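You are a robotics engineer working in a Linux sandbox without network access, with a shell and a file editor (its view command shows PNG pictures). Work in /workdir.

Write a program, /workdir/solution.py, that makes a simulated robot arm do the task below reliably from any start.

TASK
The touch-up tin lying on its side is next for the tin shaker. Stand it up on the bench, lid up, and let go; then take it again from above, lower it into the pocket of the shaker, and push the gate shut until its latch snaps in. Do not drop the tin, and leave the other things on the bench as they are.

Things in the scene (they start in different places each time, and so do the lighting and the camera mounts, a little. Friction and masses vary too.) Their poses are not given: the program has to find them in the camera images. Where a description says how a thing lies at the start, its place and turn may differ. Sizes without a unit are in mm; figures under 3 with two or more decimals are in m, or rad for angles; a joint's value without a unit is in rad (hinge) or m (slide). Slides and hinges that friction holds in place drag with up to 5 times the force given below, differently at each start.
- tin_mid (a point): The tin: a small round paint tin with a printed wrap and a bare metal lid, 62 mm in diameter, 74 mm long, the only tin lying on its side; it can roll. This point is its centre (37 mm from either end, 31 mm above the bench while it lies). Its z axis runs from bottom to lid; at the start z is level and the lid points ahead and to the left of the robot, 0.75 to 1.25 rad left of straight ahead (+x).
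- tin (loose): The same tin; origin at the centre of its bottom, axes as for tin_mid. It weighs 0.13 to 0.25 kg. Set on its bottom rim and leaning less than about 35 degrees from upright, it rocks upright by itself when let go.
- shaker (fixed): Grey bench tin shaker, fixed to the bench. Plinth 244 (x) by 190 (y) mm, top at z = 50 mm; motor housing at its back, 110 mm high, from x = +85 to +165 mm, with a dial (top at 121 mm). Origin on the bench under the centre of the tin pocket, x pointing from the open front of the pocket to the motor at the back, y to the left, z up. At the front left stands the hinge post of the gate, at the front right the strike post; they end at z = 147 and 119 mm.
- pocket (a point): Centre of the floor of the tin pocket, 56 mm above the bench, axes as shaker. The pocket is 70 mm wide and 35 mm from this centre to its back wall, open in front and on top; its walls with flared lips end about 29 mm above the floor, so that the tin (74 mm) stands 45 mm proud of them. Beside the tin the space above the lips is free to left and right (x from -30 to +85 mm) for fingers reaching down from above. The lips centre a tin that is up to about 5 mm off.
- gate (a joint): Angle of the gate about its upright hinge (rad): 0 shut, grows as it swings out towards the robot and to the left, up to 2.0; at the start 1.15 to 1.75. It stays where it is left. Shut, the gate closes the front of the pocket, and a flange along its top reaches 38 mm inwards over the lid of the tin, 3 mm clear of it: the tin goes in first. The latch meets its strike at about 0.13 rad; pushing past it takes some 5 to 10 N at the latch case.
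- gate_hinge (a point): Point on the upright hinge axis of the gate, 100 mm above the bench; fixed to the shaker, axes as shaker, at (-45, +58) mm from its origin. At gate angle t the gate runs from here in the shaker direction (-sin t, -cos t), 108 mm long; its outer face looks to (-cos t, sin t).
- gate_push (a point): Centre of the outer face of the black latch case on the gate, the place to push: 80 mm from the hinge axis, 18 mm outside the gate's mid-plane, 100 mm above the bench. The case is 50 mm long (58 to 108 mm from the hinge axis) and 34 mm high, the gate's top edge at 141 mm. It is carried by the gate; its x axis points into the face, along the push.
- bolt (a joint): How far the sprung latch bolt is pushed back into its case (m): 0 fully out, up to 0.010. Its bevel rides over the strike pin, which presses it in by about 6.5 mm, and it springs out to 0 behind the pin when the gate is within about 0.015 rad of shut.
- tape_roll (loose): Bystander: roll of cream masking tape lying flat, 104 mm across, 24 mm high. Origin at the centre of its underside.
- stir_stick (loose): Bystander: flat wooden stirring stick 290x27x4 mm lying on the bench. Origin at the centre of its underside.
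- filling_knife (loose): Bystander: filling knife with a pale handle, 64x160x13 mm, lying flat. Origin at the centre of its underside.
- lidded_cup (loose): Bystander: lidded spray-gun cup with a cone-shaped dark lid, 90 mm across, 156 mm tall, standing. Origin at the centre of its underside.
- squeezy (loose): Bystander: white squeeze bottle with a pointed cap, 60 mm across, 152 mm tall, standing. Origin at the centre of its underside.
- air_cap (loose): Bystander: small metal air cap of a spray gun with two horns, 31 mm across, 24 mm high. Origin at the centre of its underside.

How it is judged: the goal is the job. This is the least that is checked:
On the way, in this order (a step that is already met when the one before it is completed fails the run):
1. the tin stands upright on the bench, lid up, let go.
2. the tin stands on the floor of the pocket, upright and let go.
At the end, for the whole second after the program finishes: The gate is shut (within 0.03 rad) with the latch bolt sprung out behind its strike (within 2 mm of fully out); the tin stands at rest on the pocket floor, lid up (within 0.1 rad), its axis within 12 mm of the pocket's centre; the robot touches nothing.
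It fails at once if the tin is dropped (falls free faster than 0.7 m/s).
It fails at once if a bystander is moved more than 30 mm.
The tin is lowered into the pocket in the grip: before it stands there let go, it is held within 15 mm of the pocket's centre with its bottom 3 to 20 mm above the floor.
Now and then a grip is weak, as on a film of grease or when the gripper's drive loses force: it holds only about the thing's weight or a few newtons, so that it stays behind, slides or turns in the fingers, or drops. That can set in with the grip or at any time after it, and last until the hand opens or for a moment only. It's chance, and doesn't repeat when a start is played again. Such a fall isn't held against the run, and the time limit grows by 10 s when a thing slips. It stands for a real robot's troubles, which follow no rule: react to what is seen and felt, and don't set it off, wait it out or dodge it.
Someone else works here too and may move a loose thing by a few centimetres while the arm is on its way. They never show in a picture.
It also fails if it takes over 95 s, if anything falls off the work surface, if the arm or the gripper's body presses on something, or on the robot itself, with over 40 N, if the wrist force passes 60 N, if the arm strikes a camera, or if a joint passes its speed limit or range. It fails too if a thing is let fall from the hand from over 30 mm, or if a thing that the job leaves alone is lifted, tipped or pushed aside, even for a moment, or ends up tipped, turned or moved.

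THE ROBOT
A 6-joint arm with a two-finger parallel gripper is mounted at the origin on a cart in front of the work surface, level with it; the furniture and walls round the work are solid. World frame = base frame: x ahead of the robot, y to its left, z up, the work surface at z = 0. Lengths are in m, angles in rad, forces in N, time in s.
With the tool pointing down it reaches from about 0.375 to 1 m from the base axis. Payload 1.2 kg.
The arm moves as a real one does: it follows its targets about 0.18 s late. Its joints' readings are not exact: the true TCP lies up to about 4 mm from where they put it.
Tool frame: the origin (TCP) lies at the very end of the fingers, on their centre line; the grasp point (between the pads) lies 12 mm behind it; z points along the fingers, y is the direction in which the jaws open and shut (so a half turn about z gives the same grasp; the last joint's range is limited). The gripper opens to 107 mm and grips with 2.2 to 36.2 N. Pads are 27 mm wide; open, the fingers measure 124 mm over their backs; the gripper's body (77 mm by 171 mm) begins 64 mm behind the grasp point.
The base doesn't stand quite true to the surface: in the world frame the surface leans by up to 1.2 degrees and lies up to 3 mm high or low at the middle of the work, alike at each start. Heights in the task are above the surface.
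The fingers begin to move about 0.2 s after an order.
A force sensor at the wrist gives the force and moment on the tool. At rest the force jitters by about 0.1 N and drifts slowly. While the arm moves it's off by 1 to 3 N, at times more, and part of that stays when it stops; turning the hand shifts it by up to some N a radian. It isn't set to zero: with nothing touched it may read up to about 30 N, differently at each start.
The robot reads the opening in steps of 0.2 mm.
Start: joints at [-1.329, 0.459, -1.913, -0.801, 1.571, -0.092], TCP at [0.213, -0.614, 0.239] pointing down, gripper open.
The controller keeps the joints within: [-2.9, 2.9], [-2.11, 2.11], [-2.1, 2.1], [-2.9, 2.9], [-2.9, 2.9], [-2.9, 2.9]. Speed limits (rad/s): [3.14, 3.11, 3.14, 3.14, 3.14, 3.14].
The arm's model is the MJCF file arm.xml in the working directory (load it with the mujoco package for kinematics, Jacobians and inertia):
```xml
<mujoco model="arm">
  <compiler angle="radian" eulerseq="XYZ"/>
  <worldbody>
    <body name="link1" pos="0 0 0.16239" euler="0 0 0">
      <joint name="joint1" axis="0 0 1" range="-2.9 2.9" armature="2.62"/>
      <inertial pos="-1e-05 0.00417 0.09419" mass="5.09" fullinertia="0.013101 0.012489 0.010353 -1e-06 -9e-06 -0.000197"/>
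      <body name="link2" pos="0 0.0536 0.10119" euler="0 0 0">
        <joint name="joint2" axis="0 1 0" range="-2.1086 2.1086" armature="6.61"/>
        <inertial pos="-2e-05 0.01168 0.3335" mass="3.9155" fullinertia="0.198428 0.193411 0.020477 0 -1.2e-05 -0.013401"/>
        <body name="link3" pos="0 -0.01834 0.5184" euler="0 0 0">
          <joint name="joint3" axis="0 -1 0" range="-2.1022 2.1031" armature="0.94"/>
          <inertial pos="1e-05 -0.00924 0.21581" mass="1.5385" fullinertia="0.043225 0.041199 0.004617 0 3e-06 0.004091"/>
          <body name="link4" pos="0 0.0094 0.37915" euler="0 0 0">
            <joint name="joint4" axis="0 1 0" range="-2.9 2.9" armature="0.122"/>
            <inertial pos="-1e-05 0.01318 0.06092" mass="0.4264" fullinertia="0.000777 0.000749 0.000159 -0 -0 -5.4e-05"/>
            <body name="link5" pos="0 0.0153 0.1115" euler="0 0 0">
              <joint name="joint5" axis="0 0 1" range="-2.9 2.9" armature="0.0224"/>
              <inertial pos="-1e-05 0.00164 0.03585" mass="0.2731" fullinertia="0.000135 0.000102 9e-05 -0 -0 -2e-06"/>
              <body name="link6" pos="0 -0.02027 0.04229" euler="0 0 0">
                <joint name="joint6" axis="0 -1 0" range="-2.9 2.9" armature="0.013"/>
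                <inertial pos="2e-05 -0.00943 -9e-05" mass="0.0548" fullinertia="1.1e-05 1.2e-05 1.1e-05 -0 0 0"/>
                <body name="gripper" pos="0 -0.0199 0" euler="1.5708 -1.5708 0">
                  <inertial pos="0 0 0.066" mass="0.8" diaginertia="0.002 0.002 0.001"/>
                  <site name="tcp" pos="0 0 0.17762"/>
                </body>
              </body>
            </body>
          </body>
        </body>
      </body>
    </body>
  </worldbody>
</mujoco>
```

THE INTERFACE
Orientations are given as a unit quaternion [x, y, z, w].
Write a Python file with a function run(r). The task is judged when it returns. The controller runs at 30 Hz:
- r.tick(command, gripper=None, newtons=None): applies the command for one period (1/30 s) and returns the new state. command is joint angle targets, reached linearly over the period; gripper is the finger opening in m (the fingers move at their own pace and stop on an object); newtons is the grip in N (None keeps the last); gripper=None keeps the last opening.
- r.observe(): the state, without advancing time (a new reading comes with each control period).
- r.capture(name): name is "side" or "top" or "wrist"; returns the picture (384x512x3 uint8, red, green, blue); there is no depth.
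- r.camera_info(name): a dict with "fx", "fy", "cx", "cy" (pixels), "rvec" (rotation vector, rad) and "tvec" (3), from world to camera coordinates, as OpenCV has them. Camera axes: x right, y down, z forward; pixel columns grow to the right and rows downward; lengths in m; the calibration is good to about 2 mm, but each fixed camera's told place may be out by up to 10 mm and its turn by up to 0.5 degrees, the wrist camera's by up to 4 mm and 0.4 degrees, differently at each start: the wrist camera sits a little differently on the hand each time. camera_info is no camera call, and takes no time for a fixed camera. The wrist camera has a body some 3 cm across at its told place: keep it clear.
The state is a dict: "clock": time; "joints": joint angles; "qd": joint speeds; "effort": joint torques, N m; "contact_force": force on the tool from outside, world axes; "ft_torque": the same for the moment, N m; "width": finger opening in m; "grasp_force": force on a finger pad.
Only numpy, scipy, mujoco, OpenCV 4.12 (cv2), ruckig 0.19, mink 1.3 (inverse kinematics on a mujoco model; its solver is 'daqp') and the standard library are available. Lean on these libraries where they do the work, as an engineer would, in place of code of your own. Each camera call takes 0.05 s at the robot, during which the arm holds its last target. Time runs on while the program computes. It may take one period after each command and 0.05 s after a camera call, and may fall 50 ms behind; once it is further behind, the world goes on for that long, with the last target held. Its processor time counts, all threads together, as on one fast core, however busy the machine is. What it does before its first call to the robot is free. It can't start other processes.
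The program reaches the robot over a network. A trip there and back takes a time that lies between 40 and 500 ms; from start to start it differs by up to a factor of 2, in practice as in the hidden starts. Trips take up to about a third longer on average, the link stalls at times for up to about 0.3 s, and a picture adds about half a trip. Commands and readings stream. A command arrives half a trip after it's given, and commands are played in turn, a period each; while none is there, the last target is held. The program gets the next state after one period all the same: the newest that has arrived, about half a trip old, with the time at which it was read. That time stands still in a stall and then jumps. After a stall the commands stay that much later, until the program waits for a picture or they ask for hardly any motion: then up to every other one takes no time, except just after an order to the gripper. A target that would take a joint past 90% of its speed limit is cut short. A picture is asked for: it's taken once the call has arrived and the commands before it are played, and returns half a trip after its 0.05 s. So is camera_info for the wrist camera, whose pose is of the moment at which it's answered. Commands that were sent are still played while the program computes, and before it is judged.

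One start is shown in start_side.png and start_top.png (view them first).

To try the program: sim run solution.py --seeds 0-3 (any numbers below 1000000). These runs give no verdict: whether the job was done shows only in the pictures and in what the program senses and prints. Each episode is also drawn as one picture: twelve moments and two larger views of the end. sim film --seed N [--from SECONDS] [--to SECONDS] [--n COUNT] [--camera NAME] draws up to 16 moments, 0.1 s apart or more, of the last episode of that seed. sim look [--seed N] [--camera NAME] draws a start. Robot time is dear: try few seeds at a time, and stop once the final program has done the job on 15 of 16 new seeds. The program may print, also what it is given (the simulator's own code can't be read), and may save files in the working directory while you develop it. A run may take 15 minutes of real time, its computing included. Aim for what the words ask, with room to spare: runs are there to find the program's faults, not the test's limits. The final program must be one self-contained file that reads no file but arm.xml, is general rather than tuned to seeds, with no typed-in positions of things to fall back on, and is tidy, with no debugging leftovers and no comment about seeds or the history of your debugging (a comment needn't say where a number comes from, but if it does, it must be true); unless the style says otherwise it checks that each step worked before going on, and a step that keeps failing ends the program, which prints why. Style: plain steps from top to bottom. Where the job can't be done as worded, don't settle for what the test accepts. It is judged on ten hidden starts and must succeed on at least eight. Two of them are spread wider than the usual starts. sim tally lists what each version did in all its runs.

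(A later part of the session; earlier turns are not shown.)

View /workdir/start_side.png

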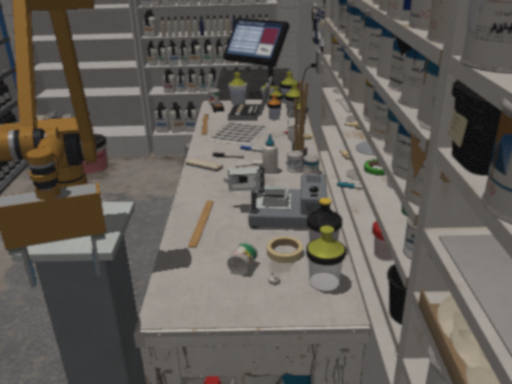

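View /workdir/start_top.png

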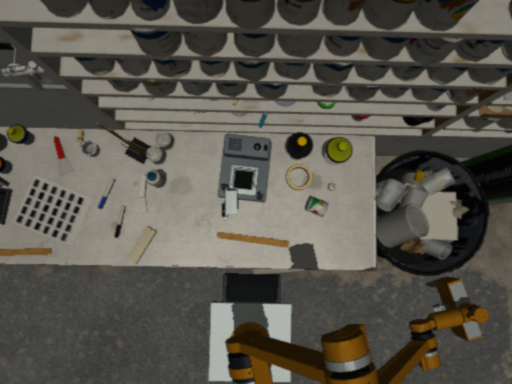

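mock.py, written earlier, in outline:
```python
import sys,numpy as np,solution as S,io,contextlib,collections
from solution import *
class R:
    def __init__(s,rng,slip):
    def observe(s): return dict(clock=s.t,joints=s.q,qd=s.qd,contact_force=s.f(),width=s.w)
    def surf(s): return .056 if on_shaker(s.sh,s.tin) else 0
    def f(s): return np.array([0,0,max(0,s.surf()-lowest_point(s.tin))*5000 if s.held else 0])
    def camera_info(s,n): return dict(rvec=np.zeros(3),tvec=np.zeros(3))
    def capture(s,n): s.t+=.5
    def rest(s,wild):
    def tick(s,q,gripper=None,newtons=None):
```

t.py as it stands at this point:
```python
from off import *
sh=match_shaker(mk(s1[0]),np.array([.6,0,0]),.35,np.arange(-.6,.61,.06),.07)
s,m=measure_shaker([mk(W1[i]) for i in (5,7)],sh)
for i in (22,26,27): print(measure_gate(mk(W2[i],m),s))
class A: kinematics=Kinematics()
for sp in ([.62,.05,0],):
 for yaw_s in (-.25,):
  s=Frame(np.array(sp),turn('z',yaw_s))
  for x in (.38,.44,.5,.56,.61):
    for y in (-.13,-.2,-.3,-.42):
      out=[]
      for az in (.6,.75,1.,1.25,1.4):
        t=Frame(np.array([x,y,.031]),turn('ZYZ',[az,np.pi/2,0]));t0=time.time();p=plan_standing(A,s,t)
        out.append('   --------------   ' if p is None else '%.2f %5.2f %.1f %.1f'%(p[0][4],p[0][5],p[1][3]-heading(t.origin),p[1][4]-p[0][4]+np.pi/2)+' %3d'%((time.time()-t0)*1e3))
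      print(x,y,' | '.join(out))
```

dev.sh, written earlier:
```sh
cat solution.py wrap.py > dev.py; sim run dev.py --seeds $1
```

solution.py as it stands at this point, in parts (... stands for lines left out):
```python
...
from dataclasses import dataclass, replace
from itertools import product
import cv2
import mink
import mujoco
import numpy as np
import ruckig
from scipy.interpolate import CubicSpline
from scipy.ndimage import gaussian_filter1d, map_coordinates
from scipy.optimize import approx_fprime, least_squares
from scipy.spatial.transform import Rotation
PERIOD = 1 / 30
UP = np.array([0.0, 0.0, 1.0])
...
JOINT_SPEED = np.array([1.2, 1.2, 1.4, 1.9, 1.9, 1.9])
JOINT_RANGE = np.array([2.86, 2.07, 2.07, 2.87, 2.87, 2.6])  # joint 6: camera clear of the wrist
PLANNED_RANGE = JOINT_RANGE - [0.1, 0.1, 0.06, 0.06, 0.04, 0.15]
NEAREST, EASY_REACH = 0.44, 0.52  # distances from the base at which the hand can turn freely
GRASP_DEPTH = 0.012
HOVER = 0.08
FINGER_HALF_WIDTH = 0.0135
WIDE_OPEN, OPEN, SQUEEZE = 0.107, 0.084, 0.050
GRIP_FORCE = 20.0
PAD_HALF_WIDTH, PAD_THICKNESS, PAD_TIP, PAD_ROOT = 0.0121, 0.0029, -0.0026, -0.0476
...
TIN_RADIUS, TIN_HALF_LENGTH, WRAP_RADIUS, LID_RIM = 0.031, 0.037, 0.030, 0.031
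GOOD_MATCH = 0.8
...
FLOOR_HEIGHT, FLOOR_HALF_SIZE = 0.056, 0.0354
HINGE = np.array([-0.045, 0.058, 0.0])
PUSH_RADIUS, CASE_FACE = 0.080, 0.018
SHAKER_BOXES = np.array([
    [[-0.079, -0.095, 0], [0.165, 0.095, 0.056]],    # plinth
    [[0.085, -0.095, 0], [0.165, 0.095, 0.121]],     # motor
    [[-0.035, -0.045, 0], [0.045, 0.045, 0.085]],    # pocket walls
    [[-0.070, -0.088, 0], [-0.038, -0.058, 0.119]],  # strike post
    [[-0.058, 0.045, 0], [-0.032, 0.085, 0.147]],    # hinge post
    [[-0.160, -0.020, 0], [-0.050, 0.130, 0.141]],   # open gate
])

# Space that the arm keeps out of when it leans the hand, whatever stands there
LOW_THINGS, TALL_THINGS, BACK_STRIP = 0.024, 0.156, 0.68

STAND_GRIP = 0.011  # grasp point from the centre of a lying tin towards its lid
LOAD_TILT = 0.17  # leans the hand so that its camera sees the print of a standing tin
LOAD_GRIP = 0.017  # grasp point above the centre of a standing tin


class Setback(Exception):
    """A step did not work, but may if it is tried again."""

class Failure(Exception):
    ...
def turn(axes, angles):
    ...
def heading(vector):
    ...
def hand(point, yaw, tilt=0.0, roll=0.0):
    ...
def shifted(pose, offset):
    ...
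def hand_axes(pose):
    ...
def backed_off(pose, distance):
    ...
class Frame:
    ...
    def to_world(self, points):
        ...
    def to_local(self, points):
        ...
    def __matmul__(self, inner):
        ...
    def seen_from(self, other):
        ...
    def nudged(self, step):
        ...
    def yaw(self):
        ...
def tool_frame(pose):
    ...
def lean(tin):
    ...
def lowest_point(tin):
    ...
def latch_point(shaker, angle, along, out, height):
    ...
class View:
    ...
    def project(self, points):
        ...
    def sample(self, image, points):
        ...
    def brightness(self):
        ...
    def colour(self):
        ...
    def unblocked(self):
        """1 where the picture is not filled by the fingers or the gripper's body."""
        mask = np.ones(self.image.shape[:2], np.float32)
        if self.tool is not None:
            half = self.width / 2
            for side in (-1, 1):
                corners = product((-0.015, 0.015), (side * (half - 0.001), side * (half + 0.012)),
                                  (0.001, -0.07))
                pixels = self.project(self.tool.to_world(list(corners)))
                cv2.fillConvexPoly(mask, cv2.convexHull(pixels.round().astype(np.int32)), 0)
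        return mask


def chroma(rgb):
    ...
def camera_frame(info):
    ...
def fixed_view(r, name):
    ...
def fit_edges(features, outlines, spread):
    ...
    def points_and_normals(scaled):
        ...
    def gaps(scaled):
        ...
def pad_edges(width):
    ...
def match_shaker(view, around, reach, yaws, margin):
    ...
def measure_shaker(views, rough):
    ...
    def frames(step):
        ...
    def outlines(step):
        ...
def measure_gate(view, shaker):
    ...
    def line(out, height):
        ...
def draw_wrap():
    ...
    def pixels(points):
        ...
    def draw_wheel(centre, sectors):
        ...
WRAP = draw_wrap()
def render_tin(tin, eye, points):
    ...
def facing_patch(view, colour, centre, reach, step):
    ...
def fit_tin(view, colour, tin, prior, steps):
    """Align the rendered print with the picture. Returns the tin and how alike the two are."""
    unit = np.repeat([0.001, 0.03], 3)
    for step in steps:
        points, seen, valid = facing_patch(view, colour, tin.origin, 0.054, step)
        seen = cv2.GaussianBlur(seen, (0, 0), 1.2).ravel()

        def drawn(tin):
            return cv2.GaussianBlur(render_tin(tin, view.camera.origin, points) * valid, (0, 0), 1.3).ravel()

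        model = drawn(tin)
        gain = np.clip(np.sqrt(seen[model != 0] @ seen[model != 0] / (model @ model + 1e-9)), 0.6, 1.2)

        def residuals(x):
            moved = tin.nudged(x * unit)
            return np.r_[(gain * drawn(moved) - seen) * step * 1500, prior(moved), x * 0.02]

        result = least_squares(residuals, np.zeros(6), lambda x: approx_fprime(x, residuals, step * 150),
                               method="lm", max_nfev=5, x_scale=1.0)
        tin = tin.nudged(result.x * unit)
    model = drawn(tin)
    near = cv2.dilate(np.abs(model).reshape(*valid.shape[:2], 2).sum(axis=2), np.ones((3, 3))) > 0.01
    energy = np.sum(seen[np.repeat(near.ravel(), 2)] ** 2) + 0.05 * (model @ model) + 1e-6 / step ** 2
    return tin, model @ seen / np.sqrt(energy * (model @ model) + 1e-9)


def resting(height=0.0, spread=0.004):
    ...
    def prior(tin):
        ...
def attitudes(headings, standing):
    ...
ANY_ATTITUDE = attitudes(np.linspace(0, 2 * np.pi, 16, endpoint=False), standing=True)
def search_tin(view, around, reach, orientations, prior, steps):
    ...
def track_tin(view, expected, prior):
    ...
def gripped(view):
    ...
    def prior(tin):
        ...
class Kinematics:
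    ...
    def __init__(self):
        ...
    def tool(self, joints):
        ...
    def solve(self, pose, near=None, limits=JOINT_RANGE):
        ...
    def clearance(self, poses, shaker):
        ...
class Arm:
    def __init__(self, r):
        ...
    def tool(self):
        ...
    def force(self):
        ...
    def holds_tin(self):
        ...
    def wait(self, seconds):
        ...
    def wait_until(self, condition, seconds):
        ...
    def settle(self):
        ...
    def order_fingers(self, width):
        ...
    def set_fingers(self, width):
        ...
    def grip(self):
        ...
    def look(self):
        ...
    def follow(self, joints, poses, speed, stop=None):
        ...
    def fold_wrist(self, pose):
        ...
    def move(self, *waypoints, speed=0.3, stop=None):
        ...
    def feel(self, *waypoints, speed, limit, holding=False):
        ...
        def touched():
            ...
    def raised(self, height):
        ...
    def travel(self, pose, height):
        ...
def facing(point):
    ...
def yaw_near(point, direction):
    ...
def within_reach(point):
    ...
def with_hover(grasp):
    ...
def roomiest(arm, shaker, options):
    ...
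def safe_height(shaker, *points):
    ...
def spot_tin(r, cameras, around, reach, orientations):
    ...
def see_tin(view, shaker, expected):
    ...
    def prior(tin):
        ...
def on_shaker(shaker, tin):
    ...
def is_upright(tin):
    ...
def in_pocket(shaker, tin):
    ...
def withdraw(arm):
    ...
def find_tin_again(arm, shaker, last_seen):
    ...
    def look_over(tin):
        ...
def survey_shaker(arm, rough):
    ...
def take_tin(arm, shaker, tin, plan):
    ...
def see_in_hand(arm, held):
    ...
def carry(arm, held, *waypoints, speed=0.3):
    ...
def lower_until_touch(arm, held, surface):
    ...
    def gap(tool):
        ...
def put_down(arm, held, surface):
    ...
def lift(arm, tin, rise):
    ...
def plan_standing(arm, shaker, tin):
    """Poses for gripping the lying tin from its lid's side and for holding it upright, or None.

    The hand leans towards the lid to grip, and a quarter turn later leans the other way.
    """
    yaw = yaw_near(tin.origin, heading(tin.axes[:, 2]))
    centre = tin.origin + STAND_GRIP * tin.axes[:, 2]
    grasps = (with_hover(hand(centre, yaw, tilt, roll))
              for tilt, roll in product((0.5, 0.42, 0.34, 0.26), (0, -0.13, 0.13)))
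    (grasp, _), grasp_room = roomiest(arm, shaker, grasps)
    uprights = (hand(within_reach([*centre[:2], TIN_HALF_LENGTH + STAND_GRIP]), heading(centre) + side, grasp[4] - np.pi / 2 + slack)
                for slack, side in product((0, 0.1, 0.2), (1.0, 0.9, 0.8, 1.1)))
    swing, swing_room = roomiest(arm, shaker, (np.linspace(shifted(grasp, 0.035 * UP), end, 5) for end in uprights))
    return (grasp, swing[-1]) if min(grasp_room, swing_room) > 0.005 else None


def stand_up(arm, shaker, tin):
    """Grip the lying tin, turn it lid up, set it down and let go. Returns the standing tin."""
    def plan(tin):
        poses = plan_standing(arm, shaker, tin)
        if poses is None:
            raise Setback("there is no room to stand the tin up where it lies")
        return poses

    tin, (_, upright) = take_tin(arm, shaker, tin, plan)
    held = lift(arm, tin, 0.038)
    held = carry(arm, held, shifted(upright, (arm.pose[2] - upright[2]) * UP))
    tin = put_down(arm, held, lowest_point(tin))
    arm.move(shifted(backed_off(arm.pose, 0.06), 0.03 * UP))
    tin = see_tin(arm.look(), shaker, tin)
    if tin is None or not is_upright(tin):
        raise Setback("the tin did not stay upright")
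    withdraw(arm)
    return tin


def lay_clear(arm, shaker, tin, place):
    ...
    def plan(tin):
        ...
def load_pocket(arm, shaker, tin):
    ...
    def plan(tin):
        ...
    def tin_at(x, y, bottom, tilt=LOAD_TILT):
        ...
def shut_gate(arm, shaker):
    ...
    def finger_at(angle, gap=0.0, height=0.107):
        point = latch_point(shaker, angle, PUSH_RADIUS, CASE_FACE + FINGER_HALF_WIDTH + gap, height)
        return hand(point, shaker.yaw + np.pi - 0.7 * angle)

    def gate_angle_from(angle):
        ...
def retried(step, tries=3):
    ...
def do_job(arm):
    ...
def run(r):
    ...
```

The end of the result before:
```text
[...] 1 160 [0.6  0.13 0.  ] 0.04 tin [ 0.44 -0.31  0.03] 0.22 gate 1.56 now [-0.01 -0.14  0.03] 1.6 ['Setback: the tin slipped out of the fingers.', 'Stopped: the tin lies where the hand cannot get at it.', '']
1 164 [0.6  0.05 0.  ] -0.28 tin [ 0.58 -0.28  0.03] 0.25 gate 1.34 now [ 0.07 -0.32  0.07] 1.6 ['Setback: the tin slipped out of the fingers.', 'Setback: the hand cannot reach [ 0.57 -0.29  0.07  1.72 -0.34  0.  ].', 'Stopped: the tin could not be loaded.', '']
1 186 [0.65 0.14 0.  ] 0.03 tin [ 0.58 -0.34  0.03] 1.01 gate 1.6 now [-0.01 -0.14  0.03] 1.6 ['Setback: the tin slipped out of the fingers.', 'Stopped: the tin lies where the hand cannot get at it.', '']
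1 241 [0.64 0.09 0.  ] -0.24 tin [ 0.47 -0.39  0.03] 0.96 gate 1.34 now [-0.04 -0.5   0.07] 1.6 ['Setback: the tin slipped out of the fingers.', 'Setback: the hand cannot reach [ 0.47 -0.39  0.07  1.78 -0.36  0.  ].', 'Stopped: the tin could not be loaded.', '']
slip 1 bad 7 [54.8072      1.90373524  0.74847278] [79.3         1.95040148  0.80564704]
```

```bash
cd /workdir; python - <<'E'
s=open('solution.py').read()
def rep(a,b):
    global s
    assert s.count(a)==1,(a,s.count(a));s=s.replace(a,b)
rep('''        return hand(point, shaker.yaw + np.pi - 0.7 * angle)
''','''        twist = 0.7 * angle  # the hand turns with the gate, and leans towards the robot to reach further
        return hand(point, shaker.yaw + np.pi - twist, 0.08 * np.cos(twist), -0.08 * np.sin(twist))
''')
open('solution.py','w').write(s)
E
OMP_NUM_THREADS=1 python -c "
from mock import *
import traceback
o=S.Setback.__init__
def f(s,m):
    if 'reach' in m: print([x.name for x in traceback.extract_stack()[-5:]],K.configuration.q.round(2),file=sys.stderr)
S.Setback.__init__=f
for k in (143,241):
    r,out=one(k,1);print(r.q.round(2),out[:200])
for k in (179,249): print(one(k,0)[1])
" 2>&1 | uniq | head -30
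```

```text
['plan_standing', 'roomiest', 'clearance', 'solve', 'f'] [ 0.12  0.88 -1.16  2.5  -1.57  0.02]
['plan_standing', 'roomiest', 'clearance', 'solve', 'f'] [-0.65  0.58 -1.72  1.97 -1.63 -0.13]
['plan_standing', 'roomiest', 'clearance', 'solve', 'f'] [-0.87  1.04 -1.26  2.46 -2.07 -1.68]
['stand_up', 'carry', 'move', 'solve', 'f'] [-0.81  1.08 -1.25  2.39 -2.07 -1.6 ]
['plan_standing', 'roomiest', 'clearance', 'solve', 'f'] [-0.67  0.58 -1.72  1.97 -1.63 -0.13]
['plan_standing', 'roomiest', 'clearance', 'solve', 'f'] [-0.87  1.04 -1.26  2.46 -2.07 -1.68]
['stand_up', 'carry', 'move', 'solve', 'f'] [-0.81  1.08 -1.25  2.39 -2.07 -1.6 ]
['plan_standing', 'roomiest', 'clearance', 'solve', 'f'] [-0.67  0.58 -1.72  1.97 -1.63 -0.13]
['plan_standing', 'roomiest', 'clearance', 'solve', 'f'] [-0.87  1.04 -1.26  2.46 -2.07 -1.68]
['stand_up', 'carry', 'move', 'solve', 'f'] [-0.81  1.08 -1.25  2.39 -2.07 -1.6 ]
['plan_standing', 'roomiest', 'clearance', 'solve', 'f'] [-0.67  0.58 -1.72  1.97 -1.63 -0.13]
['plan_standing', 'roomiest', 'clearance', 'solve', 'f'] [-0.87  1.04 -1.26  2.46 -2.07 -1.68]
['stand_up', 'carry', 'move', 'solve', 'f'] [-0.81  1.08 -1.25  2.39 -2.07 -1.6 ]
['plan_standing', 'roomiest', 'clearance', 'solve', 'f'] [-0.67  0.58 -1.72  1.97 -1.63 -0.13]
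['plan_standing', 'roomiest', 'clearance', 'solve', 'f'] [-0.87  1.04 -1.26  2.46 -2.07 -1.68]
['stand_up', 'carry', 'move', 'solve', 'f'] [-0.81  1.08 -1.25  2.39 -2.07 -1.6 ]
['plan_standing', 'roomiest', 'clearance', 'solve', 'f'] [-0.79  0.61 -1.66  2.   -1.63 -0.12]
['plan_standing', 'roomiest', 'clearance', 'solve', 'f'] [-1.01  1.12 -1.1   2.63 -2.05 -1.86]
['stand_up', 'carry', 'move', 'solve', 'f'] [-0.95  1.15 -1.12  2.55 -2.06 -1.79]
['plan_standing', 'roomiest', 'clearance', 'solve', 'f'] [-0.81  0.6  -1.67  1.99 -1.63 -0.12]
['plan_standing', 'roomiest', 'clearance', 'solve', 'f'] [-1.01  1.12 -1.1   2.63 -2.05 -1.86]
['stand_up', 'carry', 'move', 'solve', 'f'] [-0.95  1.15 -1.12  2.55 -2.06 -1.79]
['plan_standing', 'roomiest', 'clearance', 'solve', 'f'] [-0.81  0.6  -1.67  1.99 -1.63 -0.12]
['plan_standing', 'roomiest', 'clearance', 'solve', 'f'] [-1.01  1.12 -1.1   2.63 -2.05 -1.86]
['stand_up', 'carry', 'move', 'solve', 'f'] [-0.95  1.15 -1.12  2.55 -2.06 -1.79]
['plan_standing', 'roomiest', 'clearance', 'solve', 'f'] [-0.81  0.6  -1.67  1.99 -1.63 -0.12]
['plan_standing', 'roomiest', 'clearance', 'solve', 'f'] [-1.01  1.12 -1.1   2.63 -2.05 -1.86]
['stand_up', 'carry', 'move', 'solve', 'f'] [-0.95  1.15 -1.12  2.55 -2.06 -1.79]
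['plan_standing', 'roomiest', 'clearance', 'solve', 'f'] [-0.81  0.6  -1.67  1.99 -1.63 -0.12]
['plan_standing', 'roomiest', 'clearance', 'solve', 'f'] [-1.01  1.12 -1.1   2.63 -2.05 -1.86]
```

```bash
cd /workdir; python - <<'E'
s=open('solution.py').read()
def rep(a,b):
    global s
    assert s.count(a)==1,(a,s.count(a));s=s.replace(a,b)
a=s.index("    uprights = (");b=s.index("def stand_up")
s=s[:a]+'''    lifted, place = shifted(grasp, SWING_RISE * UP), within_reach(centre)[:2]

    def swing(slack, side):
        angles = heading(centre) + side, grasp[4] - np.pi / 2 + slack
        return [*np.linspace(lifted, hand([*place, lifted[2]], *angles), 9),
                hand([*place, TIN_HALF_LENGTH + STAND_GRIP], *angles)]

    swings = (swing(slack, side) for slack, side in product((0, 0.1, 0.2), (1.0, 0.9, 0.8, 1.1)))
    (*_, upright, _), swing_room = roomiest(arm, shaker, swings)
    return (grasp, upright) if min(grasp_room, swing_room) > 0.005 else None


'''+s[b:]
rep("lift(arm, tin, 0.038)","lift(arm, tin, SWING_RISE)")
rep("carry(arm, held, shifted(upright, (arm.pose[2] - upright[2]) * UP))","carry(arm, held, upright)")
rep("LOAD_TILT = 0.17","SWING_RISE = 0.038  # lift that lets the tin's bottom rim swing clear of the bench\nLOAD_TILT = 0.17")
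open('solution.py','w').write(s)
E
OMP_NUM_THREADS=1 python mock.py 250 | cut -c1-330; sh dev.sh 3-8 | grep -v "feel False"
```

```text
slip 0 bad 0 [44.5         1.90119575  0.7496307 ] [55.6         1.92692265  0.81676828]
1 6 [0.6  0.08 0.  ] 0.29 tin [ 0.5  -0.23  0.03] 0.73 gate 1.33 now [ 0.01 -0.11  0.04] 0.0 ['Setback: the tin slipped out of the fingers.', 'Stopped: the tin stands where the hand cannot get at it.', '']
1 63 [0.59 0.11 0.  ] -0.26 tin [ 0.39 -0.3   0.03] 0.66 gate 1.94 now [-0.02 -0.15  0.03] 1.6 ['Setback: the tin slipped out of the fingers.', 'Stopped: the tin lies where the hand cannot get at it.', '']
1 160 [0.6  0.13 0.  ] 0.04 tin [ 0.44 -0.31  0.03] 0.22 gate 1.56 now [-0.01 -0.14  0.03] 1.6 ['Setback: the tin slipped out of the fingers.', 'Stopped: the tin lies where the hand cannot get at it.', '']
1 186 [0.65 0.14 0.  ] 0.03 tin [ 0.58 -0.34  0.03] 1.01 gate 1.6 now [-0.01 -0.14  0.03] 1.6 ['Setback: the tin slipped out of the fingers.', 'Stopped: the tin lies where the hand cannot get at it.', '']
slip 1 bad 4 [54.74866667  1.90345332  0.74860431] [79.3         1.95040148  0.80564704]
seed 3: ran (47.93 s, 0.75 s of it while the program computed)
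  peaks (forces smoothed over 0.04 s; joint_speed as a share of its limit): {'wrist_N': 21.09, 'joint_speed': 0.61}; upsets: ['tin was moved 25 mm at 6.9 s']
  printed:
      0.6 spot_tin ([ 442.3 -290.3   30.9] lean 1.574 az 0.72 yaw -0.853) like 0.95
      5.6 measure_shaker ([604.5 145.2   0.5] lean 0.000 az 0.00 yaw -0.138) ([  70.2   -8.4 -155.7] lean 0.261 az 3.14 yaw 1.573) 
      8.9 see_tin ([ 431.  -253.7   34.3] lean 1.560 az 0.68 yaw -0.866) like 0.97
     10.0 see_tin ([ 432.1 -253.5   34.4] lean 1.551 az 0.72 yaw -0.813) like 0.96
     14.0 see_in_hand ([-6.6 -0.3 -7.1] lean 2.105 az -0.00 yaw 0.554) like 0.95
     16.0 see_in_hand ([-8.6 -0.2 -4.4] lean 2.097 az 0.00 yaw 0.607) like 0.95
     18.2 feel True [ 440.341 -246.293   51.428]
     18.2 lower_until_touch -0.0001 
     20.0 see_tin ([ 443.9 -244.    34.7] lean 0.008 az -1.42 yaw 0.152) like 0.96
     23.4 see_tin ([ 444.3 -243.8   36. ] lean 0.005 az -2.21 yaw 0.152) like 0.94
     27.3 see_in_hand ([2.8 0.1 5.3] lean 2.973 az -3.13 yaw 2.854) like 0.96
     30.0 see_in_hand ([2.5 0.1 6.7] lean 2.971 az -3.14 yaw 2.853) like 0.96
     33.4 feel True [603.775 145.138 114.297]
     33.4 lower_until_touch 0.0020 
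     35.2 see_tin ([605.1 145.1  93.6] lean 0.005 az -2.23 yaw 0.154) like 0.95
     37.0 measure_gate 1.6260 
     44.6 feel True [529.242 133.942 107.497]
     46.6 measure_gate 0.0060 
    Done: the tin stands in the pocket and the gate is latched.
    saved 3
seed 4: ran (74.91 s, 2.25 s of it while the program computed)
  peaks (forces smoothed over 0.04 s; joint_speed as a share of its limit): {'wrist_N': 22.53, 'joint_speed': 0.61}
  printed:
      0.6 spot_tin ([ 431.7 -306.3   32.5] lean 1.560 az 1.26 yaw -0.294) like 0.93
      5.8 measure_shaker ([636.6 112.7   1.6] lean 0.000 az 0.00 yaw -0.207) ([  69.8   -7.5 -160.3] lean 0.262 az -3.13 yaw 1.578) 
      8.6 see_tin ([ 442.2 -310.5   30.8] lean 1.562 az 1.24 yaw -0.312) like 0.95
    Setback: the tin cannot be made out in the fingers.
     15.2 feel True [ 445.733 -300.087   31.149]
     18.7 see_tin ([ 439.7 -310.1   32.4] lean 1.551 az 1.27 yaw -0.264) like 0.94
     20.7 see_tin ([ 441.1 -311.    31.1] lean 1.562 az 1.25 yaw -0.300) like 0.95
    Setback: the tin cannot be made out in the fingers.
     27.2 feel True [ 444.569 -300.576   31.443]
     30.7 see_tin ([ 438.1 -308.9   34.3] lean 1.542 az 1.30 yaw -0.215) like 0.93
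     32.6 see_tin ([ 440.9 -308.8   32.8] lean 1.555 az 1.26 yaw -0.279) like 0.94
    Setback: the tin cannot be made out in the fingers.
     39.6 feel True [ 444.231 -298.351   33.26 ]
     43.2 see_tin ([ 437.8 -310.6   32.6] lean 1.560 az 1.29 yaw -0.261) like 0.94
     45.2 see_tin ([ 439.4 -311.3   31.2] lean 1.561 az 1.27 yaw -0.283) like 0.95
    Setback: the tin cannot be made out in the fingers.
     51.8 feel True [ 442.648 -300.765   31.544]
     55.2 see_tin ([ 438.2 -311.5   30.7] lean 1.556 az 1.29 yaw -0.250) like 0.94
     57.4 see_tin ([ 438.8 -310.8   31.6] lean 1.561 az 1.29 yaw -0.263) like 0.95
    Setback: the tin cannot be made out in the fingers.
     64.0 feel True [ 441.915 -300.202   31.996]
     67.4 see_tin ([ 437.4 -312.1   30.3] lean 1.556 az 1.30 yaw -0.247) like 0.95
     69.4 see_tin ([ 437.9 -312.1   30.8] lean 1.561 az 1.29 yaw -0.264) like 0.95
    Setback: the tin cannot be made out in the fingers.
    Stopped: the tin could not be loaded.
    saved 5
seed 5: ran (76.71 s, 2.3 s of it while the program computed)
  peaks (forces smoothed over 0.04 s; joint_speed as a share of its limit): {'wrist_N': 13.07, 'joint_speed': 0.61}
  printed:
      0.6 spot_tin ([ 505.2 -303.4   31.5] lean 1.570 az 1.07 yaw -0.503) like 0.89
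      5.8 measure_shaker ([630.1 154.4   0.4] lean 0.000 az 0.00 yaw -0.104) ([  68.    -9.1 -158.7] lean 0.264 az -3.14 yaw 1.570) 
      8.7 see_tin ([ 508.5 -304.3   30.1] lean 1.564 az 1.05 yaw -0.505) like 0.97
    Setback: the tin cannot be made out in the fingers.
     15.3 feel True [ 513.964 -294.754   29.805]
     19.0 see_tin ([ 507.9 -303.6   30.6] lean 1.567 az 1.04 yaw -0.520) like 0.96
     21.2 see_tin ([ 508.7 -303.2   31.4] lean 1.557 az 1.05 yaw -0.488) like 0.97
    Setback: the tin cannot be made out in the fingers.
     27.8 feel True [ 514.176 -293.621   31.851]
     31.4 see_tin ([ 506.9 -302.8   33.2] lean 1.553 az 1.06 yaw -0.481) like 0.95
     33.6 see_tin ([ 508.6 -302.5   32. ] lean 1.555 az 1.06 yaw -0.482) like 0.96
    Setback: the tin cannot be made out in the fingers.
     40.4 feel True [ 514.024 -292.943   32.435]
     44.1 see_tin ([ 506.3 -302.6   33.3] lean 1.551 az 1.07 yaw -0.467) like 0.95
     46.2 see_tin ([ 508.1 -302.7   31.9] lean 1.556 az 1.07 yaw -0.477) like 0.96
    Setback: the tin cannot be made out in the fingers.
     52.9 feel True [ 513.416 -293.047   32.36 ]
     56.7 see_tin ([ 507.4 -303.7   30.2] lean 1.558 az 1.08 yaw -0.472) like 0.96
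     58.8 see_tin ([ 508.  -302.2   32.3] lean 1.553 az 1.07 yaw -0.467) like 0.96
    Setback: the tin cannot be made out in the fingers.
     65.4 feel True [ 513.326 -292.561   32.789]
     69.0 see_tin ([ 504.5 -302.1   32.9] lean 1.552 az 1.08 yaw -0.452) like 0.96
     71.2 see_tin ([ 507.2 -303.    31.7] lean 1.556 az 1.07 yaw -0.470) like 0.96
    Setback: the tin cannot be made out in the fingers.
    Stopped: the tin could not be loaded.
    saved 4
seed 6: ran (47.38 s, 0.38 s of it while the program computed)
  peaks (forces smoothed over 0.04 s; joint_speed as a share of its limit): {'wrist_N': 26.08, 'joint_speed': 0.61}
  printed:
      0.6 spot_tin ([ 454.3 -160.7   31.4] lean 1.569 az 1.13 yaw -0.436) like 0.91
      5.9 measure_shaker ([616.4 162.9   1. ] lean 0.000 az 0.00 yaw -0.049) ([  70.7   -9.2 -154.3] lean 0.262 az -3.14 yaw 1.575) 
      8.4 see_tin ([ 453.7 -155.6   31.9] lean 1.562 az 1.12 yaw -0.437) like 0.97
     12.2 see_in_hand ([-8.2 -0.  -7.6] lean 2.080 az -0.00 yaw 0.816) like 0.97
     14.3 see_in_hand ([-9.  -0.  -6.6] lean 2.084 az 0.00 yaw 0.812) like 0.96
     17.0 feel True [ 458.489 -145.731   47.418]
     17.0 lower_until_touch -0.0011 
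     18.9 see_tin ([ 458.4 -145.3   36.2] lean 0.011 az -1.46 yaw 0.216) like 0.96
     22.6 see_tin ([ 459.6 -144.7   35.6] lean 0.008 az -2.50 yaw 0.222) like 0.94
     26.5 see_in_hand ([2.6 0.1 5.9] lean 2.969 az -3.14 yaw 2.878) like 0.96
     29.0 see_in_hand ([2.6 0.1 5.9] lean 2.969 az -3.14 yaw 2.876) like 0.96
     32.7 feel True [615.836 162.76  113.125]
     32.7 lower_until_touch 0.0010 
     34.6 see_tin ([617.1 162.8  93.3] lean 0.004 az -2.19 yaw 0.221) like 0.95
     36.4 measure_gate 1.4430 
     43.9 feel True [543.605 144.79  107.987]
     46.0 measure_gate 0.0030 
    Done: the tin stands in the pocket and the gate is latched.
    saved 2
seed 7: ran (58.35 s, 0.42 s of it while the program computed)
  peaks (forces smoothed over 0.04 s; joint_speed as a share of its limit): {'wrist_N': 22.13, 'joint_speed': 0.61}
  printed:
      0.7 spot_tin ([ 578.9 -408.1   29.7] lean 1.569 az 0.96 yaw -0.610) like 0.94
      6.0 measure_shaker ([620.8 166.9   0.9] lean 0.000 az 0.00 yaw -0.137) ([  70.3   -6.4 -156.5] lean 0.259 az -3.13 yaw 1.577) 
      9.5 see_tin ([ 573.7 -404.8   30.6] lean 1.553 az 0.93 yaw -0.604) like 0.97
     13.9 see_in_hand ([-9.2 -0.1 -9.5] lean 1.864 az -0.00 yaw 0.879) like 0.96
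     15.9 see_in_hand ([-13.8  -0.   -4.9] lean 1.823 az 0.00 yaw 0.951) like 0.96
     18.6 feel True [ 580.267 -396.003   51.557]
     18.6 lower_until_touch -0.0055 
     20.6 see_tin ([ 578.3 -396.9   31.2] lean 0.008 az -1.25 yaw 0.047) like 0.96
     24.2 see_tin ([ 577.3 -396.9   36.2] lean 0.010 az -2.22 yaw 0.055) like 0.94
    Setback: the tin slipped out of the fingers.
     31.2 see_tin ([ 578.2 -397.9   36. ] lean 0.004 az 3.14 yaw -0.015) like 0.95
     32.9 see_tin ([ 579.4 -398.    36.5] lean 0.010 az -2.34 yaw -0.005) like 0.94
     36.9 see_in_hand ([2.9 0.1 5.7] lean 2.975 az -3.13 yaw 3.017) like 0.95
     40.2 see_in_hand ([2.9 0.1 5.5] lean 2.980 az -3.14 yaw 3.014) like 0.95
     43.4 feel True [620.752 166.81  116.142]
     43.4 lower_until_touch 0.0045 
     45.7 see_tin ([621.6 166.7  94.4] lean 0.001 az -0.04 yaw -0.013) like 0.95
     47.6 measure_gate 1.3050 
     54.8 feel True [545.537 155.552 107.876]
     57.0 measure_gate 0.0030 
    Done: the tin stands in the pocket and the gate is latched.
    saved 7
seed 8: ran (49.27 s, 0.34 s of it while the program computed)
  peaks (forces smoothed over 0.04 s; joint_speed as a share of its limit): {'wrist_N': 22.23, 'joint_speed': 0.61}; upsets: ['tin was moved 16 mm at 7.9 s']
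  printed:
      0.7 spot_tin ([ 401.1 -311.3   30.3] lean 1.574 az 0.58 yaw -0.993) like 0.87
      5.9 measure_shaker ([613.1 141.8   0.1] lean 0.000 az 0.00 yaw -0.221) ([  71.6   -6.4 -156.2] lean 0.263 az -3.13 yaw 1.570) 
      9.0 see_tin ([ 404.  -297.6   23.5] lean 1.592 az 0.60 yaw -1.009) like 0.97
     13.2 see_in_hand ([-10.9   0.2 -10.2] lean 2.035 az 0.00 yaw 0.869) like 0.96
     15.2 see_in_hand ([-12.    0.1  -9.2] lean 2.030 az 0.00 yaw 0.862) like 0.95
     18.3 feel True [ 413.098 -291.394   36.092]
     18.3 lower_until_touch -0.0057 
     20.2 see_tin ([ 407.1 -293.6   33.3] lean 0.014 az -1.44 yaw -0.080) like 0.96
     23.8 see_tin ([ 407.8 -293.5   33.9] lean 0.013 az -2.05 yaw -0.075) like 0.94
     27.8 see_in_hand ([2.5 0.2 6.7] lean 2.966 az -3.13 yaw 3.008) like 0.96
     30.8 see_in_hand ([2.6 0.1 5.7] lean 2.971 az -3.14 yaw 3.003) like 0.95
     34.3 feel True [612.668 141.741 112.748]
     34.3 lower_until_touch 0.0017 
     36.2 see_tin ([613.3 141.8  94.5] lean 0.007 az -2.35 yaw -0.077) like 0.94
     38.1 measure_gate 1.6980 
     45.8 feel True [536.813 136.975 107.117]
     47.9 measure_gate 0.0030 
    Done: the tin stands in the pocket and the gate is latched.
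    saved 6
seed 3 drawn, picture: /workdir/pics/film_13_3.png
seed 4 drawn, picture: /workdir/pics/film_13_4.png
seed 5 drawn, picture: /workdir/pics/film_13_5.png
seed 6 drawn, picture: /workdir/pics/film_13_6.png
seed 7 drawn, picture: /workdir/pics/film_13_7.png
seed 8 drawn, picture: /workdir/pics/film_13_8.png
6 run
```

```bash
cd /workdir; cat > ld.py <<'E'
import pickle,cv2,numpy as np,time
import solution as S
from solution import *
np.set_printoptions(suppress=True,precision=3,linewidth=150)
def load(k):
    L,T=pickle.load(open(f'data/r{k}.pkl','rb'))
    return [(l[0],View(l[1],l[2],Frame(l[3],l[4]),Frame(l[5],l[6]) if l[5] is not None else None,l[7])) for l in L],T
def show(t): return f'{(t.origin*1000).round(1)} lean {lean(t):.3f} az {heading(t.axes[:,2]):.3f} low {lowest_point(t)*1000:.1f}'
def vis(C): return np.clip(128+200*np.stack([-C[...,1]*1.15,-C[...,0]+C[...,1]*.58,C[...,0]+C[...,1]*.58],-1),0,255).astype('uint8')
E
python -c "
from ld import *
rows=[]
for k in (5,4,6,7):
    V,T=load(k);vs=[V[4][1],V[5][1]]
    rows.append(np.hstack([v.image[...,::-1] for v in vs]+[vis(v.colour())*v.unblocked()[...,None].astype('uint8') for v in vs]))
cv2.imwrite('pics/a.png',np.vstack(rows))
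V,T=load(7)
for q,s in T:
    if 26<s['clock']<28: print(round(s['clock'],2),round(s['width'],4),round(s['grasp_force'],1),end=' | ')
"
```

View /workdir/pics/a.png

```text
26.02 0.084 0.0 | 26.04 0.084 0.0 | 26.08 0.084 0.0 | 26.12 0.084 0.0 | 26.15 0.084 0.0 | 26.18 0.084 0.0 | 26.22 0.084 0.0 | 26.28 0.084 0.0 | 26.32 0.084 0.0 | 26.34 0.084 0.0 | 26.38 0.084 0.0 | 26.41 0.084 0.0 | 26.45 0.084 0.0 | 26.48 0.084 0.0 | 26.51 0.084 0.0 | 26.55 0.0815 0.0 | 26.58 0.0769 0.0 | 26.62 0.071 0.0 | 26.65 0.0646 0.0 | 26.68 0.0618 20.0 | 26.72 0.0616 20.0 | 26.75 0.0616 20.0 | 26.77 0.0616 20.0 | 26.82 0.0616 20.0 | 26.85 0.0616 20.0 | 26.88 0.0618 9.3 | 26.92 0.0619 6.5 | 26.95 0.0619 6.0 | 26.98 0.0619 5.9 | 27.02 0.0619 5.9 | 27.05 0.0619 5.9 | 27.08 0.0619 5.9 | 27.11 0.0619 5.9 | 27.15 0.0619 5.9 | 27.18 0.0619 5.9 | 27.22 0.0619 5.9 | 27.25 0.0619 5.9 | 27.28 0.0619 5.9 | 27.32 0.0619 5.9 | 27.35 0.0619 5.9 | 27.38 0.0619 5.9 | 27.42 0.0619 5.9 | 27.45 0.0619 5.9 | 27.48 0.0619 5.9 | 27.52 0.0618 5.9 | 27.55 0.0618 5.9 | 27.57 0.0618 5.9 | 27.62 0.0616 5.8 | 27.65 0.061 5.8 | 27.68 0.0575 4.1 | 27.72 0.0532 0.0 | 27.75 0.0515 0.0 | 27.78 0.0507 0.0 | 27.81 0.0504 0.0 | 27.85 0.0501 0.0 |
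```

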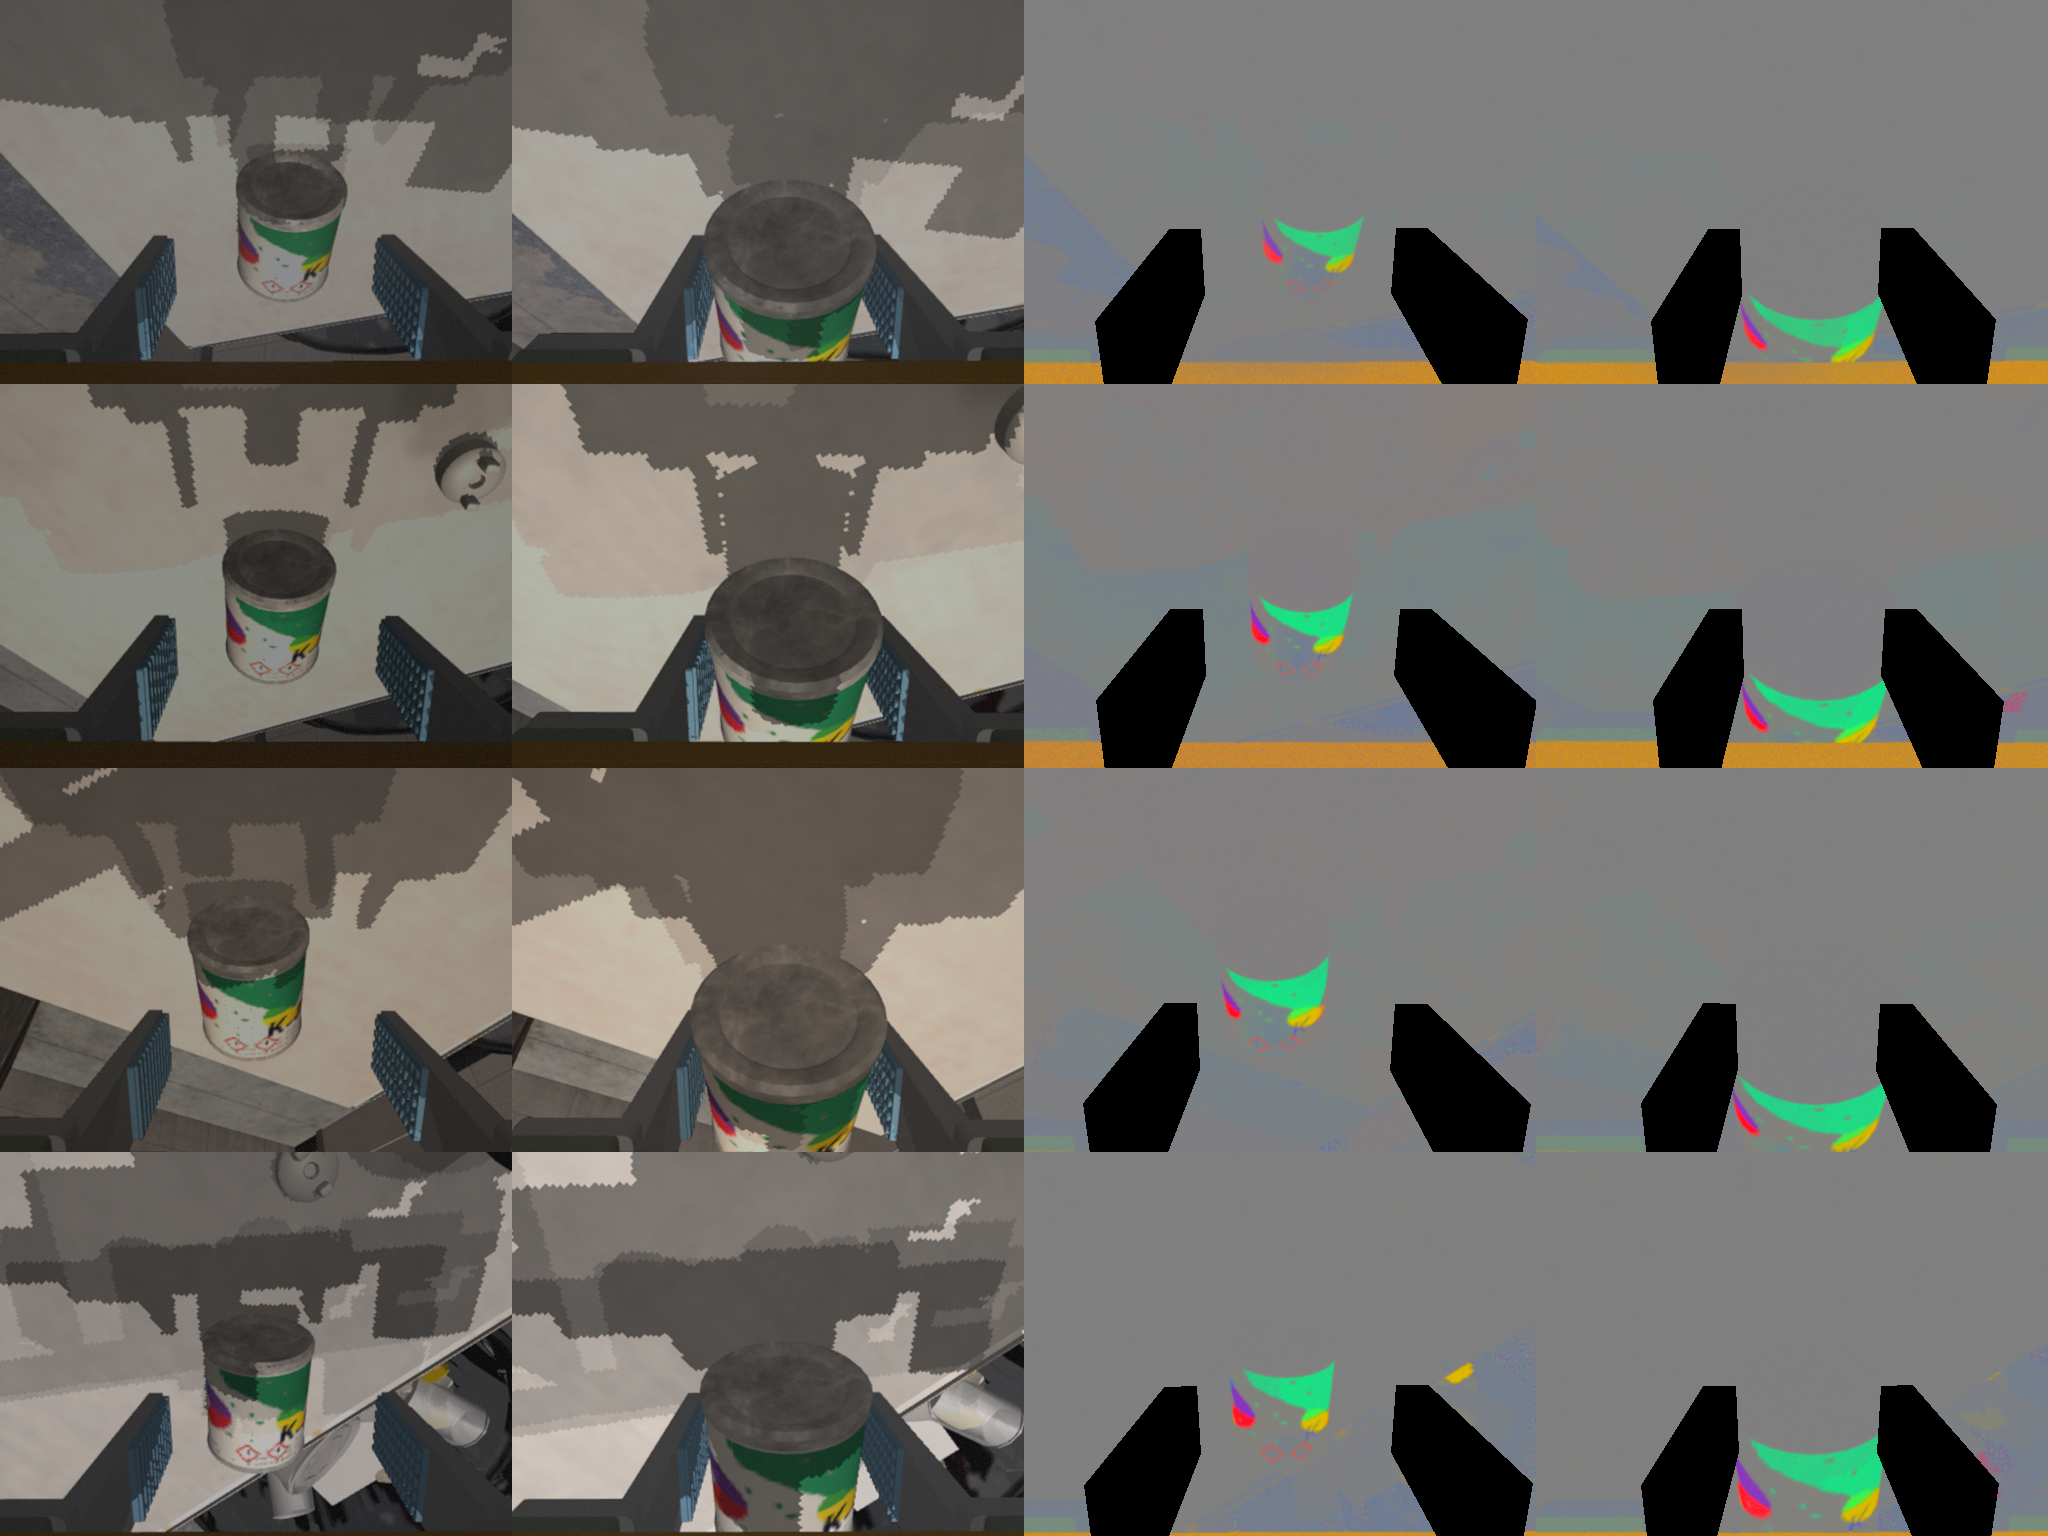

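```bash
cd /workdir; python - <<'E'
s=open('solution.py').read()
def rep(a,b):
    global s
    assert s.count(a)==1,(a,s.count(a));s=s.replace(a,b)
a=s.index("            half = self.width / 2\n");b=s.index("        return mask")
s=s[:a]+'''            inner, outer = self.width / 2 - 0.001, self.width / 2 + 0.012
            boxes = [((-0.015, 0.015), (side * inner, side * outer), (0.001, -0.07)) for side in (-1, 1)]
            for box in boxes + [((-0.03, 0.04), (-0.086, 0.086), (-0.074, -0.09))]:
                pixels = self.project(self.tool.to_world(list(product(*box))))
                cv2.fillConvexPoly(mask, cv2.convexHull(pixels.round().astype(np.int32)), 0)
'''+s[b:]
open('solution.py','w').write(s)
E
cat > t.py <<'E'
from ld import *
import sys
def once(k):
    V,T=load(k);out=[]
    for t,v in V[4:]:
        p=v.tool.origin
        if v.width>.1 or (k in (4,5) and t>22): continue
        if v.width>.07:
            c=p+v.tool.axes[:,2]*.07;ps=c[1]>0;c[2]=.093 if ps else .034
            tin,l=search_tin(v,c,.05,ANY_ATTITUDE,resting(.056*ps),(.004,.002));tin,l=fit_tin(v,v.colour(),tin,resting(.056*ps),(.004,.002,.001))
            out.append('%s%5.1f/%.2f'%('P' if ps else 'S' if lean(tin)<.5 else 'L',lowest_point(tin)*1000-56*ps,l));last=tin;tool=v.tool
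        else:
            h=last.seen_from(tool);h=Frame(np.array([-.009,0,-.007]) if lean(last)>1 else np.array([.003,0,.005]),h.axes)
            tin,l=fit_tin(v,v.colour(),v.tool@h,gripped(v),(.004,.002,.001));h=tin.seen_from(v.tool)
            out.append('[%.1f %.1f %.2f/%.2f]'%(h.origin[0]*1e3,h.origin[2]*1e3,lean(h),l))
    print(k,' '.join(out))
for k in range(8): once(k)
E
OMP_NUM_THREADS=1 python t.py
python - <<'E'
s=open('solution.py').read()
a=s.index("        model = drawn(tin)\n        gain");b=s.index("        result = least_squares(residuals, np.zeros(6)")
s=s[:a]+'''        def residuals(x):
            moved = tin.nudged(x * unit)
            model = drawn(moved)
            saturation = np.clip(model @ seen / (model @ model + 1e-9), 0.6, 1.5)
            return np.r_[(saturation * model - seen) * step * 1500, prior(moved), x * 0.02]

'''+s[b:]
open('solution.py','w').write(s)
E
OMP_NUM_THREADS=1 python t.py
```

```text
0 L  0.2/0.60 [-14.4 -18.6 0.45/0.01] [-18.3 -13.0 0.53/-0.00] L -1.1/0.43 S -0.5/0.89 [2.7 5.9 2.97/0.93] [2.5 6.8 2.97/0.94] P -0.1/0.85
1 L  2.9/0.90 [-9.0 -7.0 2.07/0.00] [-9.0 -7.0 2.06/0.00] L  4.8/0.40 S -0.7/0.94 [2.3 8.6 2.97/0.96] [2.7 6.0 2.98/0.96] P  0.2/0.95
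2 L  1.6/0.94 [-9.0 -7.0 2.07/0.00] [-9.0 -7.0 2.07/0.00] L  1.7/0.01 S -4.5/0.90 [2.5 6.5 2.97/0.96] [2.4 6.6 2.97/0.96] P  0.0/0.87
3 L  0.4/0.95 S  1.4/0.66 [-2.9 -8.5 2.58/-0.01] [8.2 -5.2 2.45/-0.01] L  2.8/0.35 S -1.6/0.94 [2.5 7.1 2.96/0.96] [2.4 7.4 2.96/0.96] P -1.0/0.95
4 L -0.1/0.90 [-12.0 -15.2 0.34/-0.00] L  0.6/0.96 L  0.1/0.89
5 L  0.1/0.33 [-9.0 -7.0 1.07/0.00] L -1.3/0.94 L  1.4/0.51
6 L  1.2/0.91 [-9.0 -7.0 2.07/0.00] [-9.0 -7.0 2.07/0.00] L  0.8/0.41 S -0.1/0.93 [2.6 6.2 2.97/0.96] [2.6 6.0 2.97/0.95] P  0.8/0.94
7 L  1.5/0.95 [-9.0 -7.0 1.87/0.00] [-9.0 -7.0 1.87/0.00] L -0.8/0.10 S -1.6/0.93 [1.0 10.3 3.03/0.09] S -1.0/0.95 S -1.2/0.93 [2.4 8.4 2.97/0.96] [1.9 10.5 2.96/0.95] P  0.2/0.95
0 L  0.2/0.57 [-15.2 -12.8 0.50/0.01] [-18.5 -6.4 0.57/-0.00] L -1.1/0.42 S -0.7/0.89 [2.7 6.0 2.97/0.93] [2.5 6.9 2.97/0.94] P -0.4/0.87
1 L  2.3/0.90 [-9.0 -7.0 2.06/0.00] [-9.0 -7.0 2.05/0.00] L  1.8/0.46 S -0.7/0.94 [2.2 9.1 2.97/0.96] [2.3 8.2 2.97/0.96] P -0.2/0.95
2 L  2.2/0.95 [-9.0 -7.0 2.07/0.00] [-9.0 -7.0 2.07/0.00] L  1.7/0.01 S -4.4/0.89 [2.6 6.2 2.96/0.96] [2.5 6.4 2.96/0.96] P -1.6/0.95
3 L  3.7/0.95 S  1.4/0.66 [-1.1 -4.3 2.68/-0.03] [8.5 -7.0 2.29/-0.00] L  3.6/0.37 S -2.8/0.90 [2.3 8.1 2.96/0.96] [2.1 8.9 2.96/0.96] P -0.4/0.95
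4 L -0.1/0.90 [-14.2 -10.0 0.28/-0.01] L  0.4/0.95 L -0.0/0.89
5 L  0.1/0.33 [-9.0 -7.0 1.07/0.00] L  0.1/0.94 L  0.5/0.49
6 L  1.1/0.91 [-9.0 -7.0 2.07/0.00] [-9.0 -7.0 2.07/0.00] L -1.1/0.44 S -1.0/0.94 [2.6 6.5 2.96/0.96] [2.5 7.0 2.96/0.95] P  0.6/0.94
7 L  2.5/0.95 [-9.0 -7.0 1.88/0.00] [-9.0 -7.0 1.88/0.00] L -0.8/0.10 S -1.5/0.93 [2.5 19.3 3.11/0.36] S -0.4/0.95 S -1.8/0.94 [2.4 8.5 2.96/0.96] [2.2 9.7 2.96/0.95] P -0.5/0.90
```

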